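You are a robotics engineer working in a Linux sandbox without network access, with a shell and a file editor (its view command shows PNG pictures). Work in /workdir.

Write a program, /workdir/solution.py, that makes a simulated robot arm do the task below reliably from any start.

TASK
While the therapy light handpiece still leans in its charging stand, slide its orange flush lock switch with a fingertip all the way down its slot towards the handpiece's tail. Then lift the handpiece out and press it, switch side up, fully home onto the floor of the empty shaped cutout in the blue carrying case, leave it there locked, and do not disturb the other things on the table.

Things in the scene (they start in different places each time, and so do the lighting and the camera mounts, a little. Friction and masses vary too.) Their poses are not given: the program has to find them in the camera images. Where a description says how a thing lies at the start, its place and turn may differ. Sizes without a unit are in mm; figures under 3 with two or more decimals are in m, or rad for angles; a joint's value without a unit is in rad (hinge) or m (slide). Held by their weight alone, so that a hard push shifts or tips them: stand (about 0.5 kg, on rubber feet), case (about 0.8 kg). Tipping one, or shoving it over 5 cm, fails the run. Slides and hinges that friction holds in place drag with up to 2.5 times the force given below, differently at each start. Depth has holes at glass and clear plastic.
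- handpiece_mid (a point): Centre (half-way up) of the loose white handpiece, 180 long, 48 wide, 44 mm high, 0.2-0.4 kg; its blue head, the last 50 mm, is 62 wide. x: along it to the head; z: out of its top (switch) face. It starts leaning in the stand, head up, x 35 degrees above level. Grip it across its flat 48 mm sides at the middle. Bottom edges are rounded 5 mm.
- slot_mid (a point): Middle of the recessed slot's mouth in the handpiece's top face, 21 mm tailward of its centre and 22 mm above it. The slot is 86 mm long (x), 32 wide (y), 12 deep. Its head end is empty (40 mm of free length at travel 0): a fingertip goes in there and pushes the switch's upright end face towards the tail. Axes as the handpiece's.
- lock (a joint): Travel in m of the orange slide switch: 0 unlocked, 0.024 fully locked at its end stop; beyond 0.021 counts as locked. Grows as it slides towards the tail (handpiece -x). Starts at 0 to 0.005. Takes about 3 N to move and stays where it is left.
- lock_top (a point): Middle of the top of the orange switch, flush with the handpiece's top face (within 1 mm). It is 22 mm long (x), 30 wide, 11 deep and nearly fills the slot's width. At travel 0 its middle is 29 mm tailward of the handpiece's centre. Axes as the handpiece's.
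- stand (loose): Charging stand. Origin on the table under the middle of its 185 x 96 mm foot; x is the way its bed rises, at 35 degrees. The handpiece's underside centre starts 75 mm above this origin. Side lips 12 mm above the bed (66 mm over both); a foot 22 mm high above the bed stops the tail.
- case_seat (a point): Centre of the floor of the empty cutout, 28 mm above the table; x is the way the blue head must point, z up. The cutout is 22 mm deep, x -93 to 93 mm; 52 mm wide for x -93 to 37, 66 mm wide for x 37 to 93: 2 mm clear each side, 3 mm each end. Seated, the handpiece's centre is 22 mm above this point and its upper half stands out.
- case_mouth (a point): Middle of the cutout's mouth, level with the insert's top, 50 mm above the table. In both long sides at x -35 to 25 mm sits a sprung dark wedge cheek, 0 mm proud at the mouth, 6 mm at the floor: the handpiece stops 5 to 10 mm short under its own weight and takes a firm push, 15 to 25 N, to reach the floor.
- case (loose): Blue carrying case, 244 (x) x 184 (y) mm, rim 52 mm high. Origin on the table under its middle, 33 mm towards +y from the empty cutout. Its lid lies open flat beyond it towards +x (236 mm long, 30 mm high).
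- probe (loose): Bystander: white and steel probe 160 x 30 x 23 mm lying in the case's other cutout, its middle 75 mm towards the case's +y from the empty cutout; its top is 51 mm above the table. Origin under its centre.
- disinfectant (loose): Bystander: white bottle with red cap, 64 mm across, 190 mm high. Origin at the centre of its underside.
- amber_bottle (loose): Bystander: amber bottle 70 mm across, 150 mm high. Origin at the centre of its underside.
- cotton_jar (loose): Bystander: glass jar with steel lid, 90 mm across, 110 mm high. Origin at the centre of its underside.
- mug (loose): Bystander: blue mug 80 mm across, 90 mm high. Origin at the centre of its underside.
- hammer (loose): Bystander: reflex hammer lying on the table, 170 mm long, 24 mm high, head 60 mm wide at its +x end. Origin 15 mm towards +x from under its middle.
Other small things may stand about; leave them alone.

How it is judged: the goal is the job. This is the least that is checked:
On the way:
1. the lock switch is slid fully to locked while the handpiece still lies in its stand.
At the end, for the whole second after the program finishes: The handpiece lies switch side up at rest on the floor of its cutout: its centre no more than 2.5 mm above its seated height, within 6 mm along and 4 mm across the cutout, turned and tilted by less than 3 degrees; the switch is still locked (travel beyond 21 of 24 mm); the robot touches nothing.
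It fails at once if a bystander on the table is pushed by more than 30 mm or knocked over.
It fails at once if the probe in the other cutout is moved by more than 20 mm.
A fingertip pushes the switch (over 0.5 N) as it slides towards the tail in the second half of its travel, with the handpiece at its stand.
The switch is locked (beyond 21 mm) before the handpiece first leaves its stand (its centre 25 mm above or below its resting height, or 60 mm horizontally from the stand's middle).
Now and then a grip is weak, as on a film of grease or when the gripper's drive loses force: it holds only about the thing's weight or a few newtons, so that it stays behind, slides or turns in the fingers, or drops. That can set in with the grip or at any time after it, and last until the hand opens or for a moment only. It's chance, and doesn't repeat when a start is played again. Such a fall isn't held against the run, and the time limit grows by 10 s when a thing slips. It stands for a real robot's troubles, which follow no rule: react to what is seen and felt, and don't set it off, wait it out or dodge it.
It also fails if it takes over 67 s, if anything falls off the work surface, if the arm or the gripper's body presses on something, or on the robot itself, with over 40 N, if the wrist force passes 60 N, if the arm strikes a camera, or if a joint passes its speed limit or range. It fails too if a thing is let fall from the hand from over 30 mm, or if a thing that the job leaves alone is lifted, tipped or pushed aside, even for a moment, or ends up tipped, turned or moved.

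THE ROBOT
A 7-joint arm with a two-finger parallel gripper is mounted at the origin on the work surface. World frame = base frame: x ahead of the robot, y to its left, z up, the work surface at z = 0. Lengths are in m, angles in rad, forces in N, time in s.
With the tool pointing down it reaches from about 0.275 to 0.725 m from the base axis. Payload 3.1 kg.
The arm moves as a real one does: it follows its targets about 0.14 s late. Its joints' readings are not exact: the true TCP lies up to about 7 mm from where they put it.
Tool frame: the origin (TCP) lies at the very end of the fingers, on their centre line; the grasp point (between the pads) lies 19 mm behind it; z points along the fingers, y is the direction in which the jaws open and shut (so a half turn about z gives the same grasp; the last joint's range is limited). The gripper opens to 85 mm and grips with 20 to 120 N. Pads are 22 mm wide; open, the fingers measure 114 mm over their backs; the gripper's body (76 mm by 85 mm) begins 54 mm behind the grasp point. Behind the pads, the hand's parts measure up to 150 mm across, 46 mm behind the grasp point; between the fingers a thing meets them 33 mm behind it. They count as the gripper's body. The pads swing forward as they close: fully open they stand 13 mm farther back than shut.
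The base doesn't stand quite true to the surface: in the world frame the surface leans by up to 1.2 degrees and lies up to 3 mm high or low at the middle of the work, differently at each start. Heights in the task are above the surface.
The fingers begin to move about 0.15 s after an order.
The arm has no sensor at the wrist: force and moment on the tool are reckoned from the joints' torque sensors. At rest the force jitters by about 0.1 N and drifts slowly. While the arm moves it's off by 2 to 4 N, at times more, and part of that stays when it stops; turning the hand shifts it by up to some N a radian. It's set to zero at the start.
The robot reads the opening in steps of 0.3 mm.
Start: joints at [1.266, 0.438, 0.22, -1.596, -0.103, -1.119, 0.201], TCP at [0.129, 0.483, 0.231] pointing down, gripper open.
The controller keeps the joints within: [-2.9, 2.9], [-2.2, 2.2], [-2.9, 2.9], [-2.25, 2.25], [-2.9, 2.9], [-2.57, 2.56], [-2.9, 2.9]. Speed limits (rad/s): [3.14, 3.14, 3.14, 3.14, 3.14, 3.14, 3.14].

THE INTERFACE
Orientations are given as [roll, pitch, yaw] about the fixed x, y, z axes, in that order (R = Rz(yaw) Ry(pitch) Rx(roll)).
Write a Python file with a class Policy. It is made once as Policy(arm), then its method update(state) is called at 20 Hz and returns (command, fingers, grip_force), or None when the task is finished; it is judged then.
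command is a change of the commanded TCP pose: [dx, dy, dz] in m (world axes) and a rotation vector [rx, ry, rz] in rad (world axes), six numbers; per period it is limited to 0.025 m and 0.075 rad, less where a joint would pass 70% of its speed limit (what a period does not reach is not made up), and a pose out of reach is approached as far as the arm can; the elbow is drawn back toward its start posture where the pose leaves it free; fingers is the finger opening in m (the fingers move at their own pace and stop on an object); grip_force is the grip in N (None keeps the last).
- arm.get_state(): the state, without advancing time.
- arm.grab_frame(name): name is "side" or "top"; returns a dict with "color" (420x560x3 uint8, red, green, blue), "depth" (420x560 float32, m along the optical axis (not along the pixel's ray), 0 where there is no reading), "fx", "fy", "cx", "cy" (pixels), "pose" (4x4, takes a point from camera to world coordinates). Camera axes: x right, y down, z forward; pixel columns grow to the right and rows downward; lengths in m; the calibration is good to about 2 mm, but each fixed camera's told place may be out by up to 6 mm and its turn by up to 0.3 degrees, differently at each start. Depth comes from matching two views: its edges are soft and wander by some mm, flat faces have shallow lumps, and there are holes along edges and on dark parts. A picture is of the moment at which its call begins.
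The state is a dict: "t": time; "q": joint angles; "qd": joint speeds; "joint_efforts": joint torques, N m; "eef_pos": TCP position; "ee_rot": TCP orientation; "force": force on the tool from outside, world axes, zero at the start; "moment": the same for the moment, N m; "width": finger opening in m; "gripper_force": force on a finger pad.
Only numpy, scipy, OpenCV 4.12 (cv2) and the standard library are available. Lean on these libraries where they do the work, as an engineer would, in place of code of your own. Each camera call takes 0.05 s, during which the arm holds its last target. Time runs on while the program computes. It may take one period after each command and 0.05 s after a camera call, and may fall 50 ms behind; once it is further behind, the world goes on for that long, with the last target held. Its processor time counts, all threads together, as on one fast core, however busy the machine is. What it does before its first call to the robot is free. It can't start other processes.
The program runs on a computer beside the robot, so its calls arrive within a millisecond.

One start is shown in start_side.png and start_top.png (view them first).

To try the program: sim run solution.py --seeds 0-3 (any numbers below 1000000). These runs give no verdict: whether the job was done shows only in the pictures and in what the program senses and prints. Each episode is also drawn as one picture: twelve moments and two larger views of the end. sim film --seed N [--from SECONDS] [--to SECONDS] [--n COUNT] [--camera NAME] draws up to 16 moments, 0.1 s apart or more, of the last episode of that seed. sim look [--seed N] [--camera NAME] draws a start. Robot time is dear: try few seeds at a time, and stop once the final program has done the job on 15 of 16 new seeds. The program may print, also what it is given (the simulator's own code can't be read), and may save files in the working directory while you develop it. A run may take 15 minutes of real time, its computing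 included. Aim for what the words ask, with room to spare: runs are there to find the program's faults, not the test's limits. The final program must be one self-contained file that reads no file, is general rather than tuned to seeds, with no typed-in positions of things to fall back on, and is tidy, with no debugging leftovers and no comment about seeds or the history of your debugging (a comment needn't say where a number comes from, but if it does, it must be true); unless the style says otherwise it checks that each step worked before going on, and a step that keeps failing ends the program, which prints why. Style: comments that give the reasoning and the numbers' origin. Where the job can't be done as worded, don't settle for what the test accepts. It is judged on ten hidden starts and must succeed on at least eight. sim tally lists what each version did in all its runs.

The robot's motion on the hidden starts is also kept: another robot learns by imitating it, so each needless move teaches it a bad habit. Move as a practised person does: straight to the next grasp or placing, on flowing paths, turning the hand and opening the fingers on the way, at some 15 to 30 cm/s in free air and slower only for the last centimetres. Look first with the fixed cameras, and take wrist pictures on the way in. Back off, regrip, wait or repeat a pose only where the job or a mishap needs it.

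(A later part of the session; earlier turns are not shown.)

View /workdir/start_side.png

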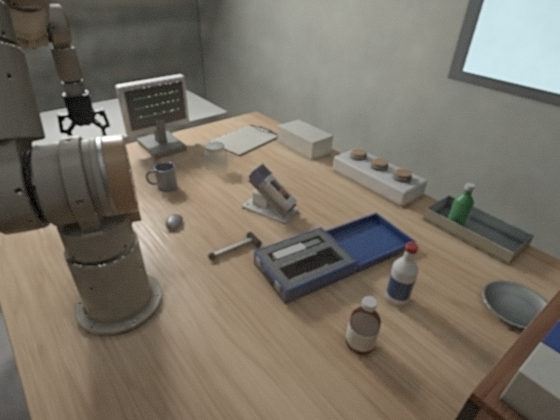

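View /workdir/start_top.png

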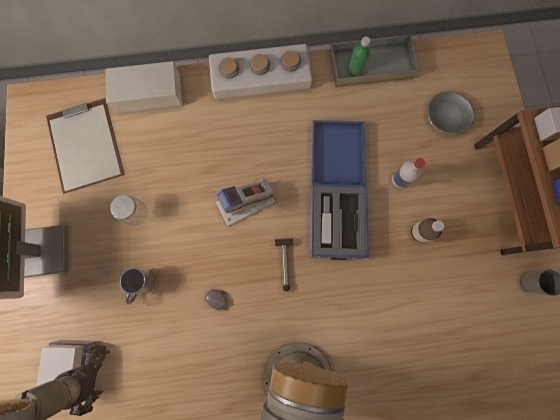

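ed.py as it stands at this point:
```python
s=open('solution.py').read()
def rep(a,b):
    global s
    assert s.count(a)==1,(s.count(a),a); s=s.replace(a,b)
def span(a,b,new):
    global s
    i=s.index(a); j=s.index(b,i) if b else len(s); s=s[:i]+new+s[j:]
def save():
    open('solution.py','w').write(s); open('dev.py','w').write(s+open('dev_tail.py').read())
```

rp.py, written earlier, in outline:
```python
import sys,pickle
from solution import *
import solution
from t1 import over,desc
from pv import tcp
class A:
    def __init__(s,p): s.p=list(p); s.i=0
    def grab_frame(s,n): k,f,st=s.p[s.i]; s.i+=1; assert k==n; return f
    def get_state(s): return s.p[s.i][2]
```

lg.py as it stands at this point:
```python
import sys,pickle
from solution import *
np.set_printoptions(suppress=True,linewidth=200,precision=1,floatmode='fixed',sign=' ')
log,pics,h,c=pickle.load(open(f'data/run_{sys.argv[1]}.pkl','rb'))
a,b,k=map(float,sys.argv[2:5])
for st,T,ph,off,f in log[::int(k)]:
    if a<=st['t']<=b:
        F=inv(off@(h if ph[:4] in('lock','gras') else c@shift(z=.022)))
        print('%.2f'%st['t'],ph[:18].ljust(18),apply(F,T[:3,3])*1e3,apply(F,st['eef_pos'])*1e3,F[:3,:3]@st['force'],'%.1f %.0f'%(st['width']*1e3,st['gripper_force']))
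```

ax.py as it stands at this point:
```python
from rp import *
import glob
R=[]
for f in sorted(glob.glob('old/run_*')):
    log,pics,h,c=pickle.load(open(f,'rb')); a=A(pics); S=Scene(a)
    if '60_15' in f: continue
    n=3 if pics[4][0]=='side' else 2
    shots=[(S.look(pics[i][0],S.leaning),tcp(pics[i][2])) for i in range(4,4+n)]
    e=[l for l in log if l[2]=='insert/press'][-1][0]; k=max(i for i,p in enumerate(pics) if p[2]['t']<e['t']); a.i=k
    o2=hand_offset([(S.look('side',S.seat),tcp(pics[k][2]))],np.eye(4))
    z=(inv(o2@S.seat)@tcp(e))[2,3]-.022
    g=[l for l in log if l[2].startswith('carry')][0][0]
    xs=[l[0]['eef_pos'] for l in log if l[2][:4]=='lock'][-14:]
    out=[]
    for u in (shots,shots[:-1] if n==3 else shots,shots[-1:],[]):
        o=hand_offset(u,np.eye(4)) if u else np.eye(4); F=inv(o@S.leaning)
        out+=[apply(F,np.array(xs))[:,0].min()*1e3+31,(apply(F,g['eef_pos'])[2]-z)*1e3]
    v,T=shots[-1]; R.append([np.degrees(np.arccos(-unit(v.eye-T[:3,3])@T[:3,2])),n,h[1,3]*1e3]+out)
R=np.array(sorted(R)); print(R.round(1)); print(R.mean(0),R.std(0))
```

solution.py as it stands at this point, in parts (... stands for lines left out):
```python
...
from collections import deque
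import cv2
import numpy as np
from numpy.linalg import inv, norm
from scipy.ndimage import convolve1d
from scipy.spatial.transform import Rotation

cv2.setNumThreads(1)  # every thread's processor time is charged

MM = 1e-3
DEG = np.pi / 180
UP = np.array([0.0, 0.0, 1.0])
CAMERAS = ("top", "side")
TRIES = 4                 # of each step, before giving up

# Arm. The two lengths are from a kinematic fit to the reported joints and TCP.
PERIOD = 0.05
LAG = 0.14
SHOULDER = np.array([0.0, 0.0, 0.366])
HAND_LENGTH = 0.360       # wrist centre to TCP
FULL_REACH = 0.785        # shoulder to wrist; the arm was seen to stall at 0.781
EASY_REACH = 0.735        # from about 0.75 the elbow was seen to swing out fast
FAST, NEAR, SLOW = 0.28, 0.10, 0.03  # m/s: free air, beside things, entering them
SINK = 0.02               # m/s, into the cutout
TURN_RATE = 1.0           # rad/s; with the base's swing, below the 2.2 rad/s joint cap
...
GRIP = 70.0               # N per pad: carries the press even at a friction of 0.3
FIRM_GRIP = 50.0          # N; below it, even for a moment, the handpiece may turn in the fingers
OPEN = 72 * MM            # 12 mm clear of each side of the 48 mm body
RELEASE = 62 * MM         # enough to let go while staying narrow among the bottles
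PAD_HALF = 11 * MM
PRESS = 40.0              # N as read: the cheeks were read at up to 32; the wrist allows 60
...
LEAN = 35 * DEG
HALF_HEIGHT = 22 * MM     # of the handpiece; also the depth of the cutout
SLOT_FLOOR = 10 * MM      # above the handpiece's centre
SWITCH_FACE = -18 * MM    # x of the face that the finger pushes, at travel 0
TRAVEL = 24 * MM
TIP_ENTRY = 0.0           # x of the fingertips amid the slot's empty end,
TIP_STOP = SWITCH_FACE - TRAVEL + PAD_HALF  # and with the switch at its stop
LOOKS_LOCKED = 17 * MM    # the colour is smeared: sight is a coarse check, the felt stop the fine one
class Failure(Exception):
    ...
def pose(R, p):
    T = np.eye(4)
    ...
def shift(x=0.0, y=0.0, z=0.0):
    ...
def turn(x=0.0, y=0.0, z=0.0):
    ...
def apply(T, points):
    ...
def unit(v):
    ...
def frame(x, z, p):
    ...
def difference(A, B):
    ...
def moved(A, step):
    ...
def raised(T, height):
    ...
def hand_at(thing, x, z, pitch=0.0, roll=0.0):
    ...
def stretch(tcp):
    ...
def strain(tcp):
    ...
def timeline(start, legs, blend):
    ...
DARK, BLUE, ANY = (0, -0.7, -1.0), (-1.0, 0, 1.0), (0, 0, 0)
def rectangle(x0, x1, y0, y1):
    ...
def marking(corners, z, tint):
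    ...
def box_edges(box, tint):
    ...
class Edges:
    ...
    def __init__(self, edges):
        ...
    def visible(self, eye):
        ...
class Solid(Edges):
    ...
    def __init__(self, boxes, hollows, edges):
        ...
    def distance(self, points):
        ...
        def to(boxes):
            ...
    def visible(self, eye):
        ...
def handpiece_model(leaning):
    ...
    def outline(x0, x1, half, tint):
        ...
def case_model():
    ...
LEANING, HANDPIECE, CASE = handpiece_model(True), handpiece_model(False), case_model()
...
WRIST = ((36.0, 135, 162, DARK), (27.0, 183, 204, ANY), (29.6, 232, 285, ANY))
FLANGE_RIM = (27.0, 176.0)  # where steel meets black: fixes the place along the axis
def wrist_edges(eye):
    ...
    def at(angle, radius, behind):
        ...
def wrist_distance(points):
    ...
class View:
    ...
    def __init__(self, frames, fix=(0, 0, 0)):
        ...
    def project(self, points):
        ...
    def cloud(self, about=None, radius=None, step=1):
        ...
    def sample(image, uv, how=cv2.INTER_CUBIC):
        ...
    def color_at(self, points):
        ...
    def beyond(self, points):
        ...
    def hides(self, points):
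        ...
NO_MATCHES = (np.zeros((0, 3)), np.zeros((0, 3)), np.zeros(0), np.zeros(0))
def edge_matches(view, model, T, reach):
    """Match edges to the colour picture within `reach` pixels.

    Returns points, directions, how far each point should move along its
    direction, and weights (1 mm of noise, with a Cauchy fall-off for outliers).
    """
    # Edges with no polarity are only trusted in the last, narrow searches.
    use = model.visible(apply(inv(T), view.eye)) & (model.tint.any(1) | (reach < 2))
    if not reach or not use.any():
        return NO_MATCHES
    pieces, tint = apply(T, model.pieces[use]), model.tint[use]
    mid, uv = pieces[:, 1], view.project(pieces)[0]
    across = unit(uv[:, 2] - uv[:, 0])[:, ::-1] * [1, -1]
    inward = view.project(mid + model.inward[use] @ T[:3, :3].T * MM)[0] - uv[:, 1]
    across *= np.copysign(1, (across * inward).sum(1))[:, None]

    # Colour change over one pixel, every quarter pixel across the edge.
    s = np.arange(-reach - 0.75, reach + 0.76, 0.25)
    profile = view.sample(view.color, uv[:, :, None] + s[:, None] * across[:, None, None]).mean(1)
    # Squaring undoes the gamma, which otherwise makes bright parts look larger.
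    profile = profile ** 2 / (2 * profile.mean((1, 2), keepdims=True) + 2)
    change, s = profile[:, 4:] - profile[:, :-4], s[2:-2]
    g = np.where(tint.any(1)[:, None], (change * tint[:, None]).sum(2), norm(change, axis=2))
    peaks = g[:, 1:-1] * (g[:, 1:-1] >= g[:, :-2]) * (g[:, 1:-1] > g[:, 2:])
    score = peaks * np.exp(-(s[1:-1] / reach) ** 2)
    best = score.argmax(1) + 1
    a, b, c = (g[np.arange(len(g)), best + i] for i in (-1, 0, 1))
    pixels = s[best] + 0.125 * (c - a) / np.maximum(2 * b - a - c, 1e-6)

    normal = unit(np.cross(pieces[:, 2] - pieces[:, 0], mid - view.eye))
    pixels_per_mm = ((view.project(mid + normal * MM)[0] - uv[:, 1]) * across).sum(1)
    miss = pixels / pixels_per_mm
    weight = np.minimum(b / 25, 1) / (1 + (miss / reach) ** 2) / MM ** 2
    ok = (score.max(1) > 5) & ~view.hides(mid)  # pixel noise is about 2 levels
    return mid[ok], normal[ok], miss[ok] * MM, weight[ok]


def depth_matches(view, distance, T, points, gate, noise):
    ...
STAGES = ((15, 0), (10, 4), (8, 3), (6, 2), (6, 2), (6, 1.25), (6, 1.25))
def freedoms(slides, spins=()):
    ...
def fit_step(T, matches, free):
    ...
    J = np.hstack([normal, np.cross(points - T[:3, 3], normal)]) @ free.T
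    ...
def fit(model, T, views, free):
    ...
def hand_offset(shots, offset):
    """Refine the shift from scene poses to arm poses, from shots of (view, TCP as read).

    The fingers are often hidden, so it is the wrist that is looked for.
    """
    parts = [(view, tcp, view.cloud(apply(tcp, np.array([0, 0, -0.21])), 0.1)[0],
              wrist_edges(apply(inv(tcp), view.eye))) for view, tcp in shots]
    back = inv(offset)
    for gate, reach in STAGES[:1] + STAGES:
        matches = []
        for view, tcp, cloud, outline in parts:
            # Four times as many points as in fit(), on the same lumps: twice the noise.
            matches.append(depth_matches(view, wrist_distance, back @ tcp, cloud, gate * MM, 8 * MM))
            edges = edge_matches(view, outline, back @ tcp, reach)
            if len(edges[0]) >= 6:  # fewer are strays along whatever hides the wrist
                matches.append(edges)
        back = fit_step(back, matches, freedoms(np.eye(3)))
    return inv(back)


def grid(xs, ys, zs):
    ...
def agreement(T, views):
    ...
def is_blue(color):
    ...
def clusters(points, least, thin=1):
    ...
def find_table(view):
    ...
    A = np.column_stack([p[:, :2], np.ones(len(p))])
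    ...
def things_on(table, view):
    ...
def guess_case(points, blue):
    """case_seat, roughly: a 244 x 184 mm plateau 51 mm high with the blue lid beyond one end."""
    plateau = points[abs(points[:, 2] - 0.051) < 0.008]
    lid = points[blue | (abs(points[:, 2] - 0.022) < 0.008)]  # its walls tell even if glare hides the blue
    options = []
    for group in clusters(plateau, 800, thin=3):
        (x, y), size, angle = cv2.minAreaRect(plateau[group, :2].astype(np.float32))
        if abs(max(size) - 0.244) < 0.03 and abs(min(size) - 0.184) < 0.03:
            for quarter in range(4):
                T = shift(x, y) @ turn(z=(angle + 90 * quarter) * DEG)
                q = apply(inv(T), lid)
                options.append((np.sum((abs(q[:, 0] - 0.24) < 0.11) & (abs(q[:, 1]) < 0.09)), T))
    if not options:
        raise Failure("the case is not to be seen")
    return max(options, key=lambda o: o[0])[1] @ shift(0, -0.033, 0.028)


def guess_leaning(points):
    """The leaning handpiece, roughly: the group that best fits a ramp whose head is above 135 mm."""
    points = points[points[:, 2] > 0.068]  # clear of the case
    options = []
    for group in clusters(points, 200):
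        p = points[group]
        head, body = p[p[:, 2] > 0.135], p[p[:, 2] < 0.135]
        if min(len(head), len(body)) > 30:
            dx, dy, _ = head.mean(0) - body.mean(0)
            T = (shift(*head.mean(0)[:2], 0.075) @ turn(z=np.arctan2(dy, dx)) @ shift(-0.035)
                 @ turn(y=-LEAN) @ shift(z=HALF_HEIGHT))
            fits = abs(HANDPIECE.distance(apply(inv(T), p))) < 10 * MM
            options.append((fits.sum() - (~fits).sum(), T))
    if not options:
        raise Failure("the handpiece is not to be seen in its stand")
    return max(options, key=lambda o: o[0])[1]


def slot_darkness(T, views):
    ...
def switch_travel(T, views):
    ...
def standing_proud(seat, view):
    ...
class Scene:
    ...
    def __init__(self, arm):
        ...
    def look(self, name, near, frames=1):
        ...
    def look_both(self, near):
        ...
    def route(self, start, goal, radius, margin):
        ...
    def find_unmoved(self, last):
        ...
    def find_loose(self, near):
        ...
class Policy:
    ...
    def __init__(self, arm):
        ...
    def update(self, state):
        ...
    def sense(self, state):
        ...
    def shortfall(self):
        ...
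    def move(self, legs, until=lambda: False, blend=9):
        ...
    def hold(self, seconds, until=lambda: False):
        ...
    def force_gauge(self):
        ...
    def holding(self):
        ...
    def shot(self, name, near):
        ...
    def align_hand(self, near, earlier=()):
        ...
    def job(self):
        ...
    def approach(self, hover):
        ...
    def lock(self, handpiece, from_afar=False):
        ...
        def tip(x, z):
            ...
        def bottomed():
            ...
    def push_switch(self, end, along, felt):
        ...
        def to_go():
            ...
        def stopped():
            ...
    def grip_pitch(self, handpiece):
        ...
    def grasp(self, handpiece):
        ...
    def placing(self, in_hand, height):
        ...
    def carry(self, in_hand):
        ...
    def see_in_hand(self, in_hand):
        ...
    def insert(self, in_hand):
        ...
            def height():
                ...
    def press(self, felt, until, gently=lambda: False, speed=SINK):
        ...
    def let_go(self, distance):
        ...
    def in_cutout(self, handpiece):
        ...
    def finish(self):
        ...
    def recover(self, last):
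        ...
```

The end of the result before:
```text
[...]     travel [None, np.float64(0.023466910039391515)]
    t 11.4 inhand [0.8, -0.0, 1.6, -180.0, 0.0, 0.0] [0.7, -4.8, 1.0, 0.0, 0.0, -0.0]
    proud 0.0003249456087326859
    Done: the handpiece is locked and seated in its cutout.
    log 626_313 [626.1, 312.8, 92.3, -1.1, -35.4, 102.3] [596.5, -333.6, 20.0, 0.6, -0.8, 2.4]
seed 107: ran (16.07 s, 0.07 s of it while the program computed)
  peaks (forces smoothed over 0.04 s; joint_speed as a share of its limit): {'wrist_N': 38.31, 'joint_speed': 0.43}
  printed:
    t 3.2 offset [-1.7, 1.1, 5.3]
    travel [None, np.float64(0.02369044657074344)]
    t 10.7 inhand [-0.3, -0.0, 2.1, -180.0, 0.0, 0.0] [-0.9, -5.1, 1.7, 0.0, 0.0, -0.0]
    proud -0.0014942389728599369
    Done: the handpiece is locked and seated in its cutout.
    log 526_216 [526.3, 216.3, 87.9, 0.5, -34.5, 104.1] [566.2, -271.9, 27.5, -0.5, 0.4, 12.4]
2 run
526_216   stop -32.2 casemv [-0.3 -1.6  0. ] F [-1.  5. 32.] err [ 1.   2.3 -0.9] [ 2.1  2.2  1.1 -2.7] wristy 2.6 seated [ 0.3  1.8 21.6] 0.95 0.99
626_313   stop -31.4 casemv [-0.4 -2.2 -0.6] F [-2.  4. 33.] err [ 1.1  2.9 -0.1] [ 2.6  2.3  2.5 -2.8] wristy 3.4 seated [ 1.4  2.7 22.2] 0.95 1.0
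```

```bash
cd /workdir; python3 - <<'E'
from ed import *
span("    options = []\n    for group in clusters(plateau","def guess_leaning",'''    for thin in (3, 5):  # the wider cut parts the case from a close neighbour
        options = []
        for group in clusters(plateau, 800, thin):
            (x, y), size, angle = cv2.minAreaRect(plateau[group, :2].astype(np.float32))
            if abs(max(size) - 0.244) < 0.03 and abs(min(size) - 0.184) < 0.03:
                for quarter in range(4):
                    T = shift(x, y) @ turn(z=(angle + 90 * quarter) * DEG)
                    q = apply(inv(T), lid)
                    options.append((np.sum((abs(q[:, 0] - 0.24) < 0.11) & (abs(q[:, 1]) < 0.09)), T))
        if options:
            return max(options, key=lambda o: o[0])[1] @ shift(0, -0.033, 0.028)
    raise Failure("the case is not to be seen")


''')
rep("# of each step, before giving up","# the most tries at a step before giving up")
rep("# Squaring undoes the gamma, which otherwise makes bright parts look larger.","# Squaring roughly undoes the gamma, which otherwise makes bright parts look larger.")
save()
E
sim run solution.py --seeds 200-207; sim run solution.py --seeds 208-215
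```

```text
seed 200: ran (16.77 s, 0.07 s of it while the program computed)
  peaks (forces smoothed over 0.04 s; joint_speed as a share of its limit): {'wrist_N': 38.52, 'joint_speed': 0.3}
  printed:
    Done: the handpiece is locked and seated in its cutout.
seed 201: ran (16.82 s, 0.07 s of it while the program computed)
  peaks (forces smoothed over 0.04 s; joint_speed as a share of its limit): {'wrist_N': 40.3, 'joint_speed': 0.43}
  printed:
    Done: the handpiece is locked and seated in its cutout.
seed 202: ran (17.02 s, 0.07 s of it while the program computed)
  peaks (forces smoothed over 0.04 s; joint_speed as a share of its limit): {'wrist_N': 36.35, 'joint_speed': 0.41}
  printed:
    Done: the handpiece is locked and seated in its cutout.
seed 203: ran (15.87 s, 0.07 s of it while the program computed)
  peaks (forces smoothed over 0.04 s; joint_speed as a share of its limit): {'wrist_N': 36.32, 'joint_speed': 0.34}
  printed:
    Done: the handpiece is locked and seated in its cutout.
seed 204: ran (17.17 s, 0.07 s of it while the program computed)
  peaks (forces smoothed over 0.04 s; joint_speed as a share of its limit): {'wrist_N': 42.09, 'joint_speed': 0.26}
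  printed:
    Done: the handpiece is locked and seated in its cutout.
seed 205: ran (16.07 s, 0.07 s of it while the program computed)
  peaks (forces smoothed over 0.04 s; joint_speed as a share of its limit): {'wrist_N': 39.3, 'joint_speed': 0.32}
  printed:
    Done: the handpiece is locked and seated in its cutout.
seed 206: ran (20.11 s, 0.06 s of it while the program computed)
  peaks (forces smoothed over 0.04 s; joint_speed as a share of its limit): {'wrist_N': 42.37, 'joint_speed': 0.34}
  printed:
    The handpiece may not be home (+4 mm); pressing it down.
    Done: the handpiece is locked and seated in its cutout.
seed 207: ran (16.01 s, 0.06 s of it while the program computed)
  peaks (forces smoothed over 0.04 s; joint_speed as a share of its limit): {'wrist_N': 40.21, 'joint_speed': 0.41}
  printed:
    Done: the handpiece is locked and seated in its cutout.
seed 200 drawn, picture: /workdir/pics/film_66_200.png
seed 201 drawn, picture: /workdir/pics/film_66_201.png
seed 202 drawn, picture: /workdir/pics/film_66_202.png
seed 203 drawn, picture: /workdir/pics/film_66_203.png
seed 204 drawn, picture: /workdir/pics/film_66_204.png
seed 205 drawn, picture: /workdir/pics/film_66_205.png
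seed 206 drawn, picture: /workdir/pics/film_66_206.png
seed 207 drawn, picture: /workdir/pics/film_66_207.png
8 run
seed 208: ran (13.9 s, 0.05 s of it while the program computed)
  peaks (forces smoothed over 0.04 s; joint_speed as a share of its limit): {'wrist_N': 34.7, 'joint_speed': 0.46}
  printed:
    The fingertips missed the switch; trying again.
    The fingertips missed the switch; trying again.
    The fingertips missed the switch; trying again.
    The fingertips missed the switch; trying again.
    Stopped: the switch would not slide to its stop.
seed 209: ran (16.37 s, 0.07 s of it while the program computed)
  peaks (forces smoothed over 0.04 s; joint_speed as a share of its limit): {'wrist_N': 39.82, 'joint_speed': 0.68}
  printed:
    Done: the handpiece is locked and seated in its cutout.
seed 210: ran (17.72 s, 0.07 s of it while the program computed)
  peaks (forces smoothed over 0.04 s; joint_speed as a share of its limit): {'wrist_N': 39.94, 'joint_speed': 0.48}
  printed:
    Done: the handpiece is locked and seated in its cutout.
seed 211: ran (17.57 s, 0.07 s of it while the program computed)
  peaks (forces smoothed over 0.04 s; joint_speed as a share of its limit): {'wrist_N': 39.4, 'joint_speed': 0.39}
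  printed:
    Done: the handpiece is locked and seated in its cutout.
seed 212: ran (20.65 s, 0.05 s of it while the program computed)
  peaks (forces smoothed over 0.04 s; joint_speed as a share of its limit): {'wrist_N': 39.09, 'joint_speed': 0.65}
  printed:
    The handpiece may not be home (-0 mm); pressing it down.
    Done: the handpiece is locked and seated in its cutout.
seed 213: ran (21.77 s, 0.07 s of it while the program computed)
  peaks (forces smoothed over 0.04 s; joint_speed as a share of its limit): {'wrist_N': 42.48, 'joint_speed': 0.51}
  printed:
    The handpiece is not where it should be; looking for it.
    Done: the handpiece is locked and seated in its cutout.
seed 214: ran (16.7 s)
  peaks (forces smoothed over 0.04 s; joint_speed as a share of its limit): {'wrist_N': 41.29, 'joint_speed': 0.53}
  printed:
    Done: the handpiece is locked and seated in its cutout.
seed 215: ran (21.31 s, 0.06 s of it while the program computed)
  peaks (forces smoothed over 0.04 s; joint_speed as a share of its limit): {'wrist_N': 41.25, 'joint_speed': 0.39}
  printed:
    The fingertips missed the switch; trying again.
    Done: the handpiece is locked and seated in its cutout.
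seed 208 drawn, picture: /workdir/pics/film_74_208.png
seed 209 drawn, picture: /workdir/pics/film_74_209.png
seed 210 drawn, picture: /workdir/pics/film_74_210.png
seed 211 drawn, picture: /workdir/pics/film_74_211.png
seed 212 drawn, picture: /workdir/pics/film_74_212.png
seed 213 drawn, picture: /workdir/pics/film_74_213.png
seed 214 drawn, picture: /workdir/pics/film_74_214.png
seed 215 drawn, picture: /workdir/pics/film_74_215.png
8 run
```

```bash
cd /workdir; mv data/run_* old/; sim run dev.py --seeds 208-208; sim run dev.py --seeds 215-215; N=$(ls data | grep run_ | sed 's/run_//;s/.pkl//'); python3 - $N <<'E'
from rp import *
import os
ims=[]
for n in sys.argv[1:]:
    log,pics,a,S=load(n); k=3 if pics[4][0]=='side' else 2
    t=pics[3+k][2]['t']; print(n,flush=True); os.system(f'python3 lg.py {n} {t+.3} {t+3.2} 2')
    sh=[(S.look(pics[i][0],S.leaning),tcp(pics[i][2])) for i in range(4,4+k)]
    o=hand_offset(sh,np.eye(4)); print([ (S.leaning[:3,:3].T@hand_offset(u,np.eye(4))[:3,3]*1e3).round(1) for u in [[x] for x in sh]+[sh]],S.disparity)
    for v,T in sh[-2:]: W=inv(o)@T; ims.append(over(v,[(wrist_edges(apply(inv(W),v.eye)),W)],apply(T,np.array([0,0,-.1])),54,4))
    for i,c in((0,'top'),(2,'side')): a.i=i; ims.append(over(S.look(c,S.leaning),[(LEANING,S.leaning)],S.leaning[:3,3],36,6))
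cv2.imwrite('a.png',np.vstack([np.hstack(ims[i:i+4]) for i in range(0,len(ims),4)]))
E
```

View /workdir/a.png

```text
seed 208: ran (13.37 s, 0.07 s of it while the program computed)
  peaks (forces smoothed over 0.04 s; joint_speed as a share of its limit): {'wrist_N': 32.13, 'joint_speed': 0.46}
  printed:
    t 4.3 offset [-1.7, 12.2, -12.8]
    The fingertips missed the switch; trying again.
    t 6.4 offset [-1.6, 12.1, -13.1]
    The fingertips missed the switch; trying again.
    t 8.2 offset [-1.5, 12.2, -13.6]
    The fingertips missed the switch; trying again.
    t 10.0 offset [-1.2, 12.1, -12.1]
    The fingertips missed the switch; trying again.
    Stopped: the switch would not slide to its stop.
    log 432_-203 [432.0, -202.5, 90.2, 0.4, -35.5, 88.4] [536.9, 129.9, 27.5, 0.5, 0.2, 8.8]
seed 208 drawn, picture: /workdir/pics/film_75_208.png
1 run
seed 215: ran (25.51 s, 0.06 s of it while the program computed)
  peaks (forces smoothed over 0.04 s; joint_speed as a share of its limit): {'wrist_N': 44.08, 'joint_speed': 0.39}
  printed:
    t 3.9 offset [-0.3, 0.1, -1.3]
    The fingertips missed the switch; trying again.
    t 8.5 offset [-0.4, 0.1, -1.3]
    travel [None, np.float64(0.02158401019109285)]
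    t 16.6 inhand [-0.4, -0.0, 1.6, -180.0, 0.0, 0.0] [7.3, -5.7, 1.4, 0.0, -5.1, -0.0]
    proud 0.0004539721254971929
    The handpiece may not be home (+0 mm); pressing it down.
    t 20.6 offset [0.3, 2.1, -3.2]
    proud -0.0017183396690654343
    Done: the handpiece is locked and seated in its cutout.
    log 649_241 [649.3, 240.9, 94.4, 1.2, -35.0, 110.5] [524.9, -305.7, 34.7, -0.3, 1.0, 2.0]
seed 215 drawn, picture: /workdir/pics/film_76_215.png
1 run
432_-203
4.62 lock/move          [-1.5 -1.2 47.1] [-1.6 -1.1 55.1] [ 1.2 -0.4 -0.4] 0.0 0
4.72 lock/move          [-1.1 -0.9 42.1] [-1.6 -0.1 49.5] [ 0.9 -0.8  0.3] 0.0 0
4.82 lock/move          [-0.8 -0.6 37.1] [-1.5  0.3 44.1] [ 0.9 -1.0 -0.2] 0.0 0
4.92 lock/move          [-0.4 -0.3 32.1] [-1.3  0.5 39.0] [ 1.2 -1.6  0.3] 0.0 0
5.02 lock/move          [-0.1 -0.1 27.5] [-0.9  0.3 34.7] [ 1.0 -1.9  0.7] 0.0 0
5.12 lock/move          [-0.0 -0.0 24.1] [-0.4  0.2 30.4] [ 2.0 -2.4  0.9] 0.0 0
5.22 lock/move          [ 0.0 -0.0 21.1] [-0.1  0.3 26.3] [ 3.2 -1.9  0.9] 0.0 0
5.32 lock               [-0.2  0.6 27.5] [-0.2  0.6 24.5] [  9.0   0.3  18.0] -0.0 9
5.42 lock/hold          [-0.2  0.6 27.5] [-0.2  0.6 24.5] [ 10.8   1.0  22.3] -0.0 12
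5.52 lock/move          [-0.2  0.6 27.6] [-0.7  0.3 24.8] [ 3.4 -1.3 -1.8] -0.0 1
5.62 lock/move          [-0.2  0.6 29.2] [-1.6 -0.2 25.9] [ 2.5 -2.0 -0.8] -0.0 0
5.72 lock/move          [-0.2  0.6 34.0] [-1.1 -0.3 26.8] [ 2.2 -1.5 -1.0] 0.0 0
5.82 lock/move          [-0.2  0.5 39.8] [-0.0  0.6 28.9] [ 2.5 -0.6 -1.7] 0.0 0
5.92 lock/move          [-0.1  0.3 42.7] [  1.2   2.9  32.7] [ 2.0 -0.5 -0.8] 0.0 0
6.02 lock/move          [-0.0  0.1 42.5] [  0.4   1.9  38.7] [ 1.7 -0.3 -0.2] 0.0 0
6.12 lock/move          [-0.0  0.0 42.0] [-0.2  0.5 41.7] [ 2.1 -1.1  0.2] 0.0 0
6.22 lock/move          [  0.2   0.0  41.9] [ 0.4 -0.2 41.8] [ 2.4 -1.4  0.4] 0.0 0
6.52 lock/move          [  0.1   0.2  39.4] [ 0.5 -0.3 42.1] [ 1.9 -1.7  0.3] 0.0 0
6.62 lock/move          [-0.2  0.4 34.7] [  0.8   0.2  41.0] [ 2.9 -1.3  0.2] 0.0 0
6.72 lock/move          [-0.5  0.6 29.7] [-0.4  0.5 38.1] [ 2.1 -0.8  0.8] 0.0 0
6.82 lock/move          [-0.6  0.7 25.7] [-1.1  1.3 33.4] [ 1.1 -0.0  1.1] 0.0 0
6.92 lock/move          [-0.6  0.7 22.6] [-0.3  0.9 28.5] [ 1.8 -0.8  0.8] 0.0 0
7.02 lock/move          [-0.6  0.6 19.8] [-0.6  0.9 25.3] [ 0.7 -2.0  1.1] 0.0 0
7.12 lock/hold          [-0.7  0.9 27.8] [-0.7  0.9 24.6] [  9.4   0.8  26.5] 0.0 13
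7.22 lock/hold          [-0.7  0.9 27.8] [-0.7  0.9 24.7] [  5.7   1.4  16.7] 0.0 8
7.32 lock/move          [-0.7  0.9 27.9] [-0.6  0.8 25.0] [ 0.4 -0.2  3.3] 0.0 1
7.42 lock/move          [-0.7  0.9 29.4] [-0.5  0.6 25.1] [ 0.2 -2.2  1.2] 0.0 0
[array([ 7.2,  2. , -3.4]), array([-0.3,  4.7, -3.8]), array([6.9, 1.8, 0.1]), array([  2.4,   1.9, -17.5])] [(array([0.53, 0.13, 0.02]), array([ 0.  , -0.  ,  0.02])), (array([ 0.43, -0.2 ,  0.08]), array([0.01, 0.  , 0.01]))]
649_241
4.16 lock/move          [ 0.2 -0.1 33.7] [ 2.5 -1.5 42.4] [-1.1 -0.7  1.5] 0.0 0
4.26 lock/move          [ 0.1 -0.0 28.9] [ 1.7 -1.2 39.2] [-0.8 -0.2  1.3] 0.0 0
4.36 lock/move          [ 0.0 -0.0 25.3] [ 1.1 -1.0 34.6] [-1.0 -0.9  1.0] 0.0 0
4.46 lock/move          [-0.0  0.0 22.2] [-0.7 -0.4 30.5] [-1.3 -0.7  0.3] 0.0 0
4.56 lock/move          [-0.0  0.0 19.8] [-2.0 -0.1 27.2] [-0.2  0.6  0.1] 0.0 0
4.66 lock/move          [-0.0 -0.0 18.1] [-1.0 -0.2 23.7] [ 1.1  0.9  1.2] 0.0 0
4.76 lock/move          [-0.0  0.0 16.6] [-0.1 -0.1 20.8] [ 1.1  0.8  1.1] 0.0 0
4.86 lock/move          [-0.3  0.0 15.4] [ 0.0 -0.1 18.9] [ 1.2  1.0  1.3] 0.0 0
4.96 lock/move          [-1.4  0.0 15.0] [-0.3 -0.0 17.5] [ 1.4  1.0  1.4] 0.0 0
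5.06 lock/move          [-2.6  0.0 15.0] [-1.1  0.2 16.4] [ 2.1  0.8  1.8] 0.0 0
5.16 lock/move          [-3.0 -0.0 15.0] [-2.2  0.5 15.6] [ 1.3  0.6  1.9] 0.0 0
5.26 lock/push_switch/m [-3.2  0.0 15.0] [-2.0  0.4 14.6] [ 0.6  1.0  2.4] 0.0 0
5.36 lock/push_switch/m [-5.2  0.0 15.0] [-1.0  0.1 14.0] [ 0.3  0.3  1.2] 0.0 0
5.46 lock/push_switch/m [-9.0  0.0 15.0] [-1.0 -0.2 13.8] [ 0.7  0.6  2.0] 0.0 0
5.56 lock/push_switch/m [-13.0   0.0  15.0] [-3.8  0.2 13.4] [ 1.2  0.7  1.6] 0.0 0
5.66 lock/push_switch/m [-17.0  -0.0  15.0] [-8.8 -0.1 13.3] [-0.0  0.8 -0.6] 0.0 0
5.76 lock/push_switch/m [-21.0  -0.0  15.0] [-12.8  -0.6  14.5] [ 4.5  0.1  0.1] 0.0 1
5.86 lock/push_switch/m [-24.9  -0.0  15.0] [-15.9  -0.6  14.6] [ 4.0  1.5  0.9] 0.0 2
5.96 lock/push_switch/m [-27.5   0.0  15.0] [-21.1  -0.6  15.1] [ 0.2  3.4  2.2] -0.0 1
6.06 lock/push_switch/m [-28.8   0.0  15.0] [-26.7  -0.2  15.8] [-0.8  3.3  1.1] 0.0 0
6.16 lock/push_switch/m [-30.0   0.0  15.0] [-28.4  -0.2  15.7] [-1.1  2.9  1.0] 0.0 0
6.26 lock/push_switch/m [-31.2   0.0  15.0] [-29.0  -0.3  15.5] [-1.5  2.7  0.9] 0.0 0
6.36 lock/push_switch/m [-32.4   0.0  15.0] [-29.9  -0.4  15.5] [-1.7  2.2  1.2] 0.0 0
6.46 lock/push_switch/m [-33.6   0.0  15.0] [-31.1  -0.4  15.6] [-1.9  3.0  0.7] 0.0 0
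6.56 lock/push_switch/m [-34.8   0.0  15.0] [-32.3  -0.3  15.6] [-1.4  2.9  0.3] 0.0 0
6.66 lock/push_switch/m [-36.0   0.0  15.0] [-33.5  -0.3  15.5] [-1.1  2.1  1.3] 0.0 0
6.76 lock/push_switch/m [-37.2   0.0  15.0] [-34.7  -0.3  15.5] [-0.8  1.2  1.3] 0.0 0
6.86 lock/push_switch/m [-38.4   0.0  15.0] [-35.9  -0.3  15.6] [-0.4  1.3  1.2] 0.0 0
6.96 lock/push_switch/m [-39.6   0.0  15.0] [-37.1  -0.3  15.6] [-0.2  1.0  1.1] 0.0 0
7.06 lock/push_switch/m [-40.8   0.0  15.0] [-38.3  -0.3  15.5] [ 0.5  1.6  1.5] 0.0 0
[array([-4.9, -0.4, -4.9]), array([ 0.4, -0.9, -3.5]), array([-0.5,  0.2, -1.2])] [(array([ 0.52, -0.31,  0.03]), array([0.  , 0.  , 0.01])), (array([0.65, 0.24, 0.09]), array([-0.  , -0.  ,  0.02]))]
```

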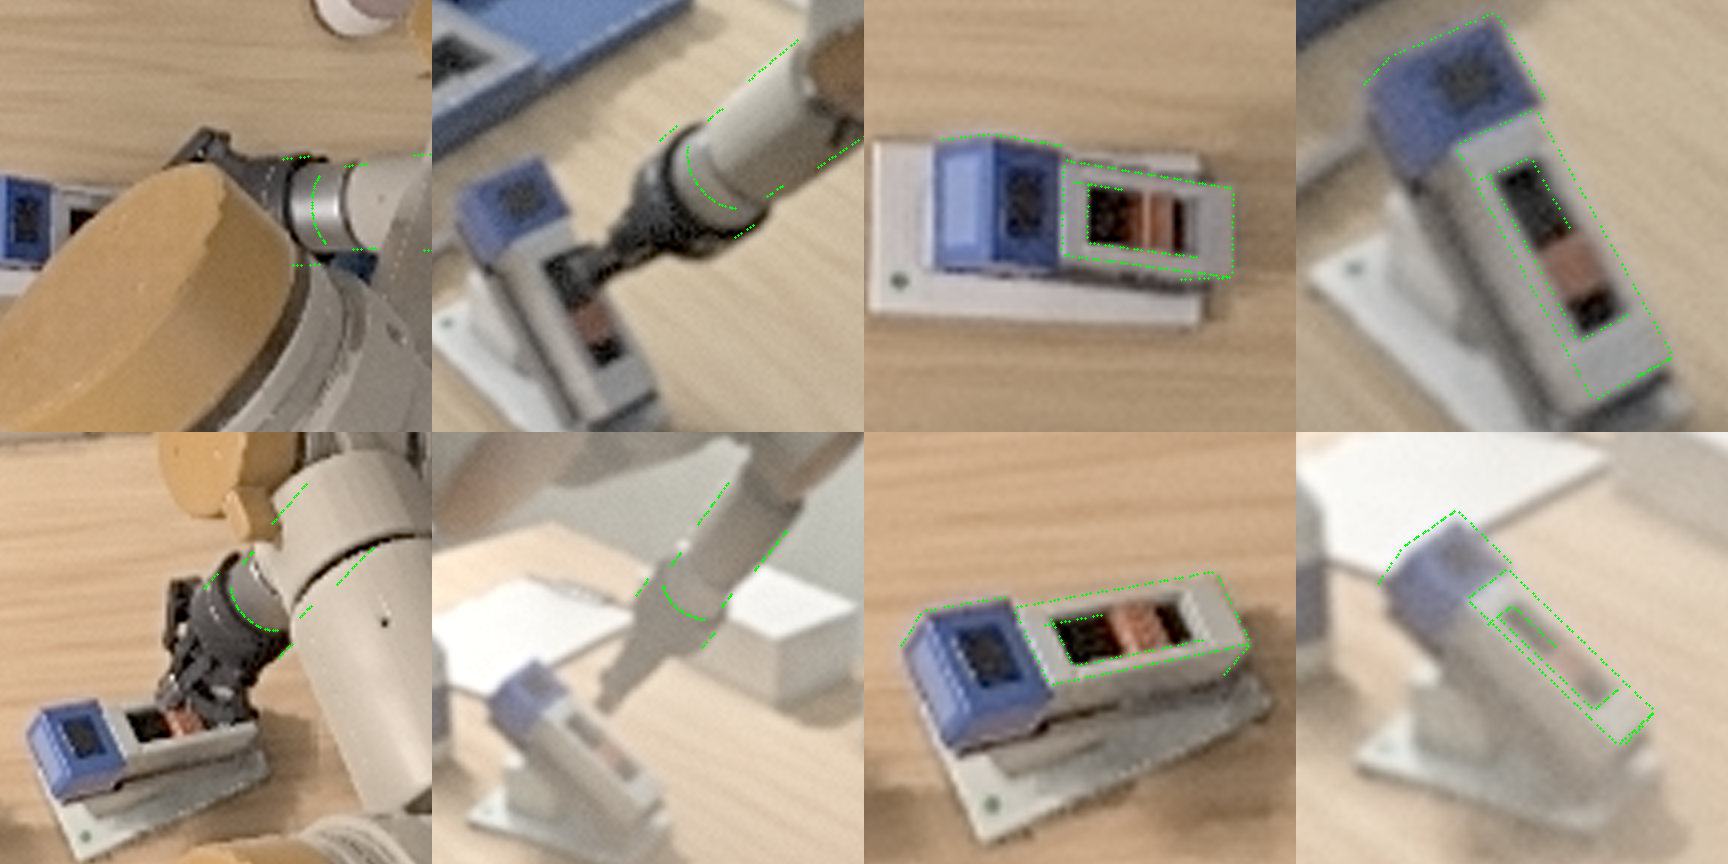

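```bash
cd /workdir; mv data/run_649* old/; python3 - <<'E'
from ed import *
rep("""        back = fit_step(back, matches, freedoms(np.eye(3)))
""","""        # Depth on a tube says nothing along it: that way opens only once the rim is matched.
        axes = shots[-1][1][:3, :3].T
        back = fit_step(back, matches, freedoms(axes if reach else axes[:2]))
""")
save()
E
cat > ax.py <<'E'
from rp import *
import glob
R=[]; we=solution.wrist_edges
def off(u,rim,notop):
    solution.FLANGE_RIM=rim
    def w(eye):
        E=we(eye)
        if notop and any(np.allclose(eye,apply(inv(T),v.eye)) and v.eye[2]>1 for v,T in u): E.face2[-8:]=UP
        return E
    solution.wrist_edges=w; o=hand_offset(u,np.eye(4)); solution.FLANGE_RIM=(27,176); solution.wrist_edges=we; return o
for f in sorted(glob.glob('old/run_*'))+['data/run_432_-203.pkl']:
    log,pics,h,c=pickle.load(open(f,'rb')); a=A(pics); S=Scene(a)
    if '60_15' in f or '509_199' in f: continue
    n=3 if pics[4][0]=='side' else 2
    shots=[(S.look(pics[i][0],S.leaning),tcp(pics[i][2])) for i in range(4,4+n)]
    if '432_' in f: g=[l for l in log if l[2]=='lock/hold'][0][0]; z=.010
    else:
        e=[l for l in log if l[2]=='insert/press'][-1][0]; k=max(i for i,p in enumerate(pics) if p[2]['t']<e['t']); a.i=k
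        o2=hand_offset([(S.look('side',S.seat),tcp(pics[k][2]))],np.eye(4))
        z=(inv(o2@S.seat)@tcp(e))[2,3]-.022
        g=[l for l in log if l[2].startswith('carry')][0][0]
    out=[(apply(inv(off(shots,*p)@S.leaning),g['eef_pos'])[2]-z)*1e3 for p in (((27,176),0),((27,176),1),((24,172.5),1))]
    a.i=0; vs=[S.look('top',S.leaning,2),S.look('side',S.leaning,2)]
    st=solution.STAGES; solution.STAGES=[(g_,0) for g_,r in st]
    out+=[desc(inv(S.leaning)@fit(LEANING,S.leaning,[v],freedoms([S.leaning[:3,2]])))[2] for v in vs]; solution.STAGES=st
    v,T=shots[-1]; R.append([np.degrees(np.arccos(-unit(v.eye-T[:3,3])@T[:3,2])),n,h[1,3]*1e3]+out)
R=np.array(sorted(R)); print(R.round(1)); print(R.mean(0),R.std(0))
E
python3 ax.py
```

```text
[[  16.5    3.  -256.9    4.4    6.6    6.4   -1.     0.2]
 [  20.8    2.  -213.4    0.2   -3.5   -7.9   -0.5    0.3]
 [  24.1    3.  -290.8    0.2    1.6    0.9   -0.1    0.2]
 [  25.2    3.   149.4    0.5    0.5   -0.2   -0.3   -0.2]
 [  26.1    2.   144.9   -4.3   -4.5   -6.4    0.7    0.5]
 [  27.     3.   135.5    0.6    1.6    1.3   -0.1   -0.3]
 [  27.7    2.   126.8   -5.9   -3.2   -4.9    0.1    0.2]
 [  27.8    3.   228.9    1.6    1.6    1.1   -0.9   -0.3]
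 [  28.2    3.    92.9    0.4    1.9    1.2    0.     0.2]
 [  30.     3.  -136.1    1.7    3.1    2.5   -0.5    0.2]
 [  30.7    3.   167.6   -0.8    1.1    1.7   -0.2    1.3]
 [  31.7    3.  -202.5   -2.4   -0.3   -0.8   -0.1   -0.7]
 [  34.1    3.  -238.1    1.1    1.     1.    -0.3   -0.3]
 [  35.2    2.   131.8   -5.9   -3.3   -3.6   -0.7   -0.3]
 [  35.3    2.  -259.3   -2.9   -3.6   -3.9    0.4    0.5]
 [  35.7    3.  -254.3    2.2    3.1    2.3    0.1    0.9]
 [  35.7    3.  -129.1    0.8    1.1    1.1    0.6   -0.1]
 [  35.8    2.   158.3   -3.2   -2.5   -2.8    0.5    0.3]
 [  38.     3.    98.5   -3.6   -1.8   -1.1   -0.1   -0.6]
 [  39.     3.  -307.3    1.9    2.     1.9   -0.1    0.3]
 [  41.2    2.  -118.6   -0.3    0.2    0.4   -0.8   -0.3]
 [  42.3    2.  -154.    -2.3   -2.2   -1.9    0.4    1. ]
 [  42.3    3.   216.3   -1.4   -0.2    0.2   -0.3    0.3]
 [  42.6    2.   130.9   -4.4   -4.2   -3.7   -0.8   -0.7]
 [  44.     3.   312.8   -1.5   -0.7    0.2   -0.1    0.1]
 [  46.5    2.   240.9   -5.4   -2.8   -2.3   -0.3    0.2]
 [  50.6    2.  -155.7   -2.5   -1.9   -0.4    0.3    0.4]
 [  51.2    2.   -58.5   -3.1   -1.2    0.2   -0.4    0.2]]
[ 34.47   2.57 -15.68  -1.22  -0.37  -0.63  -0.16   0.12] [  8.56   0.49 193.9    2.63   2.6    2.95   0.44   0.47]
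```

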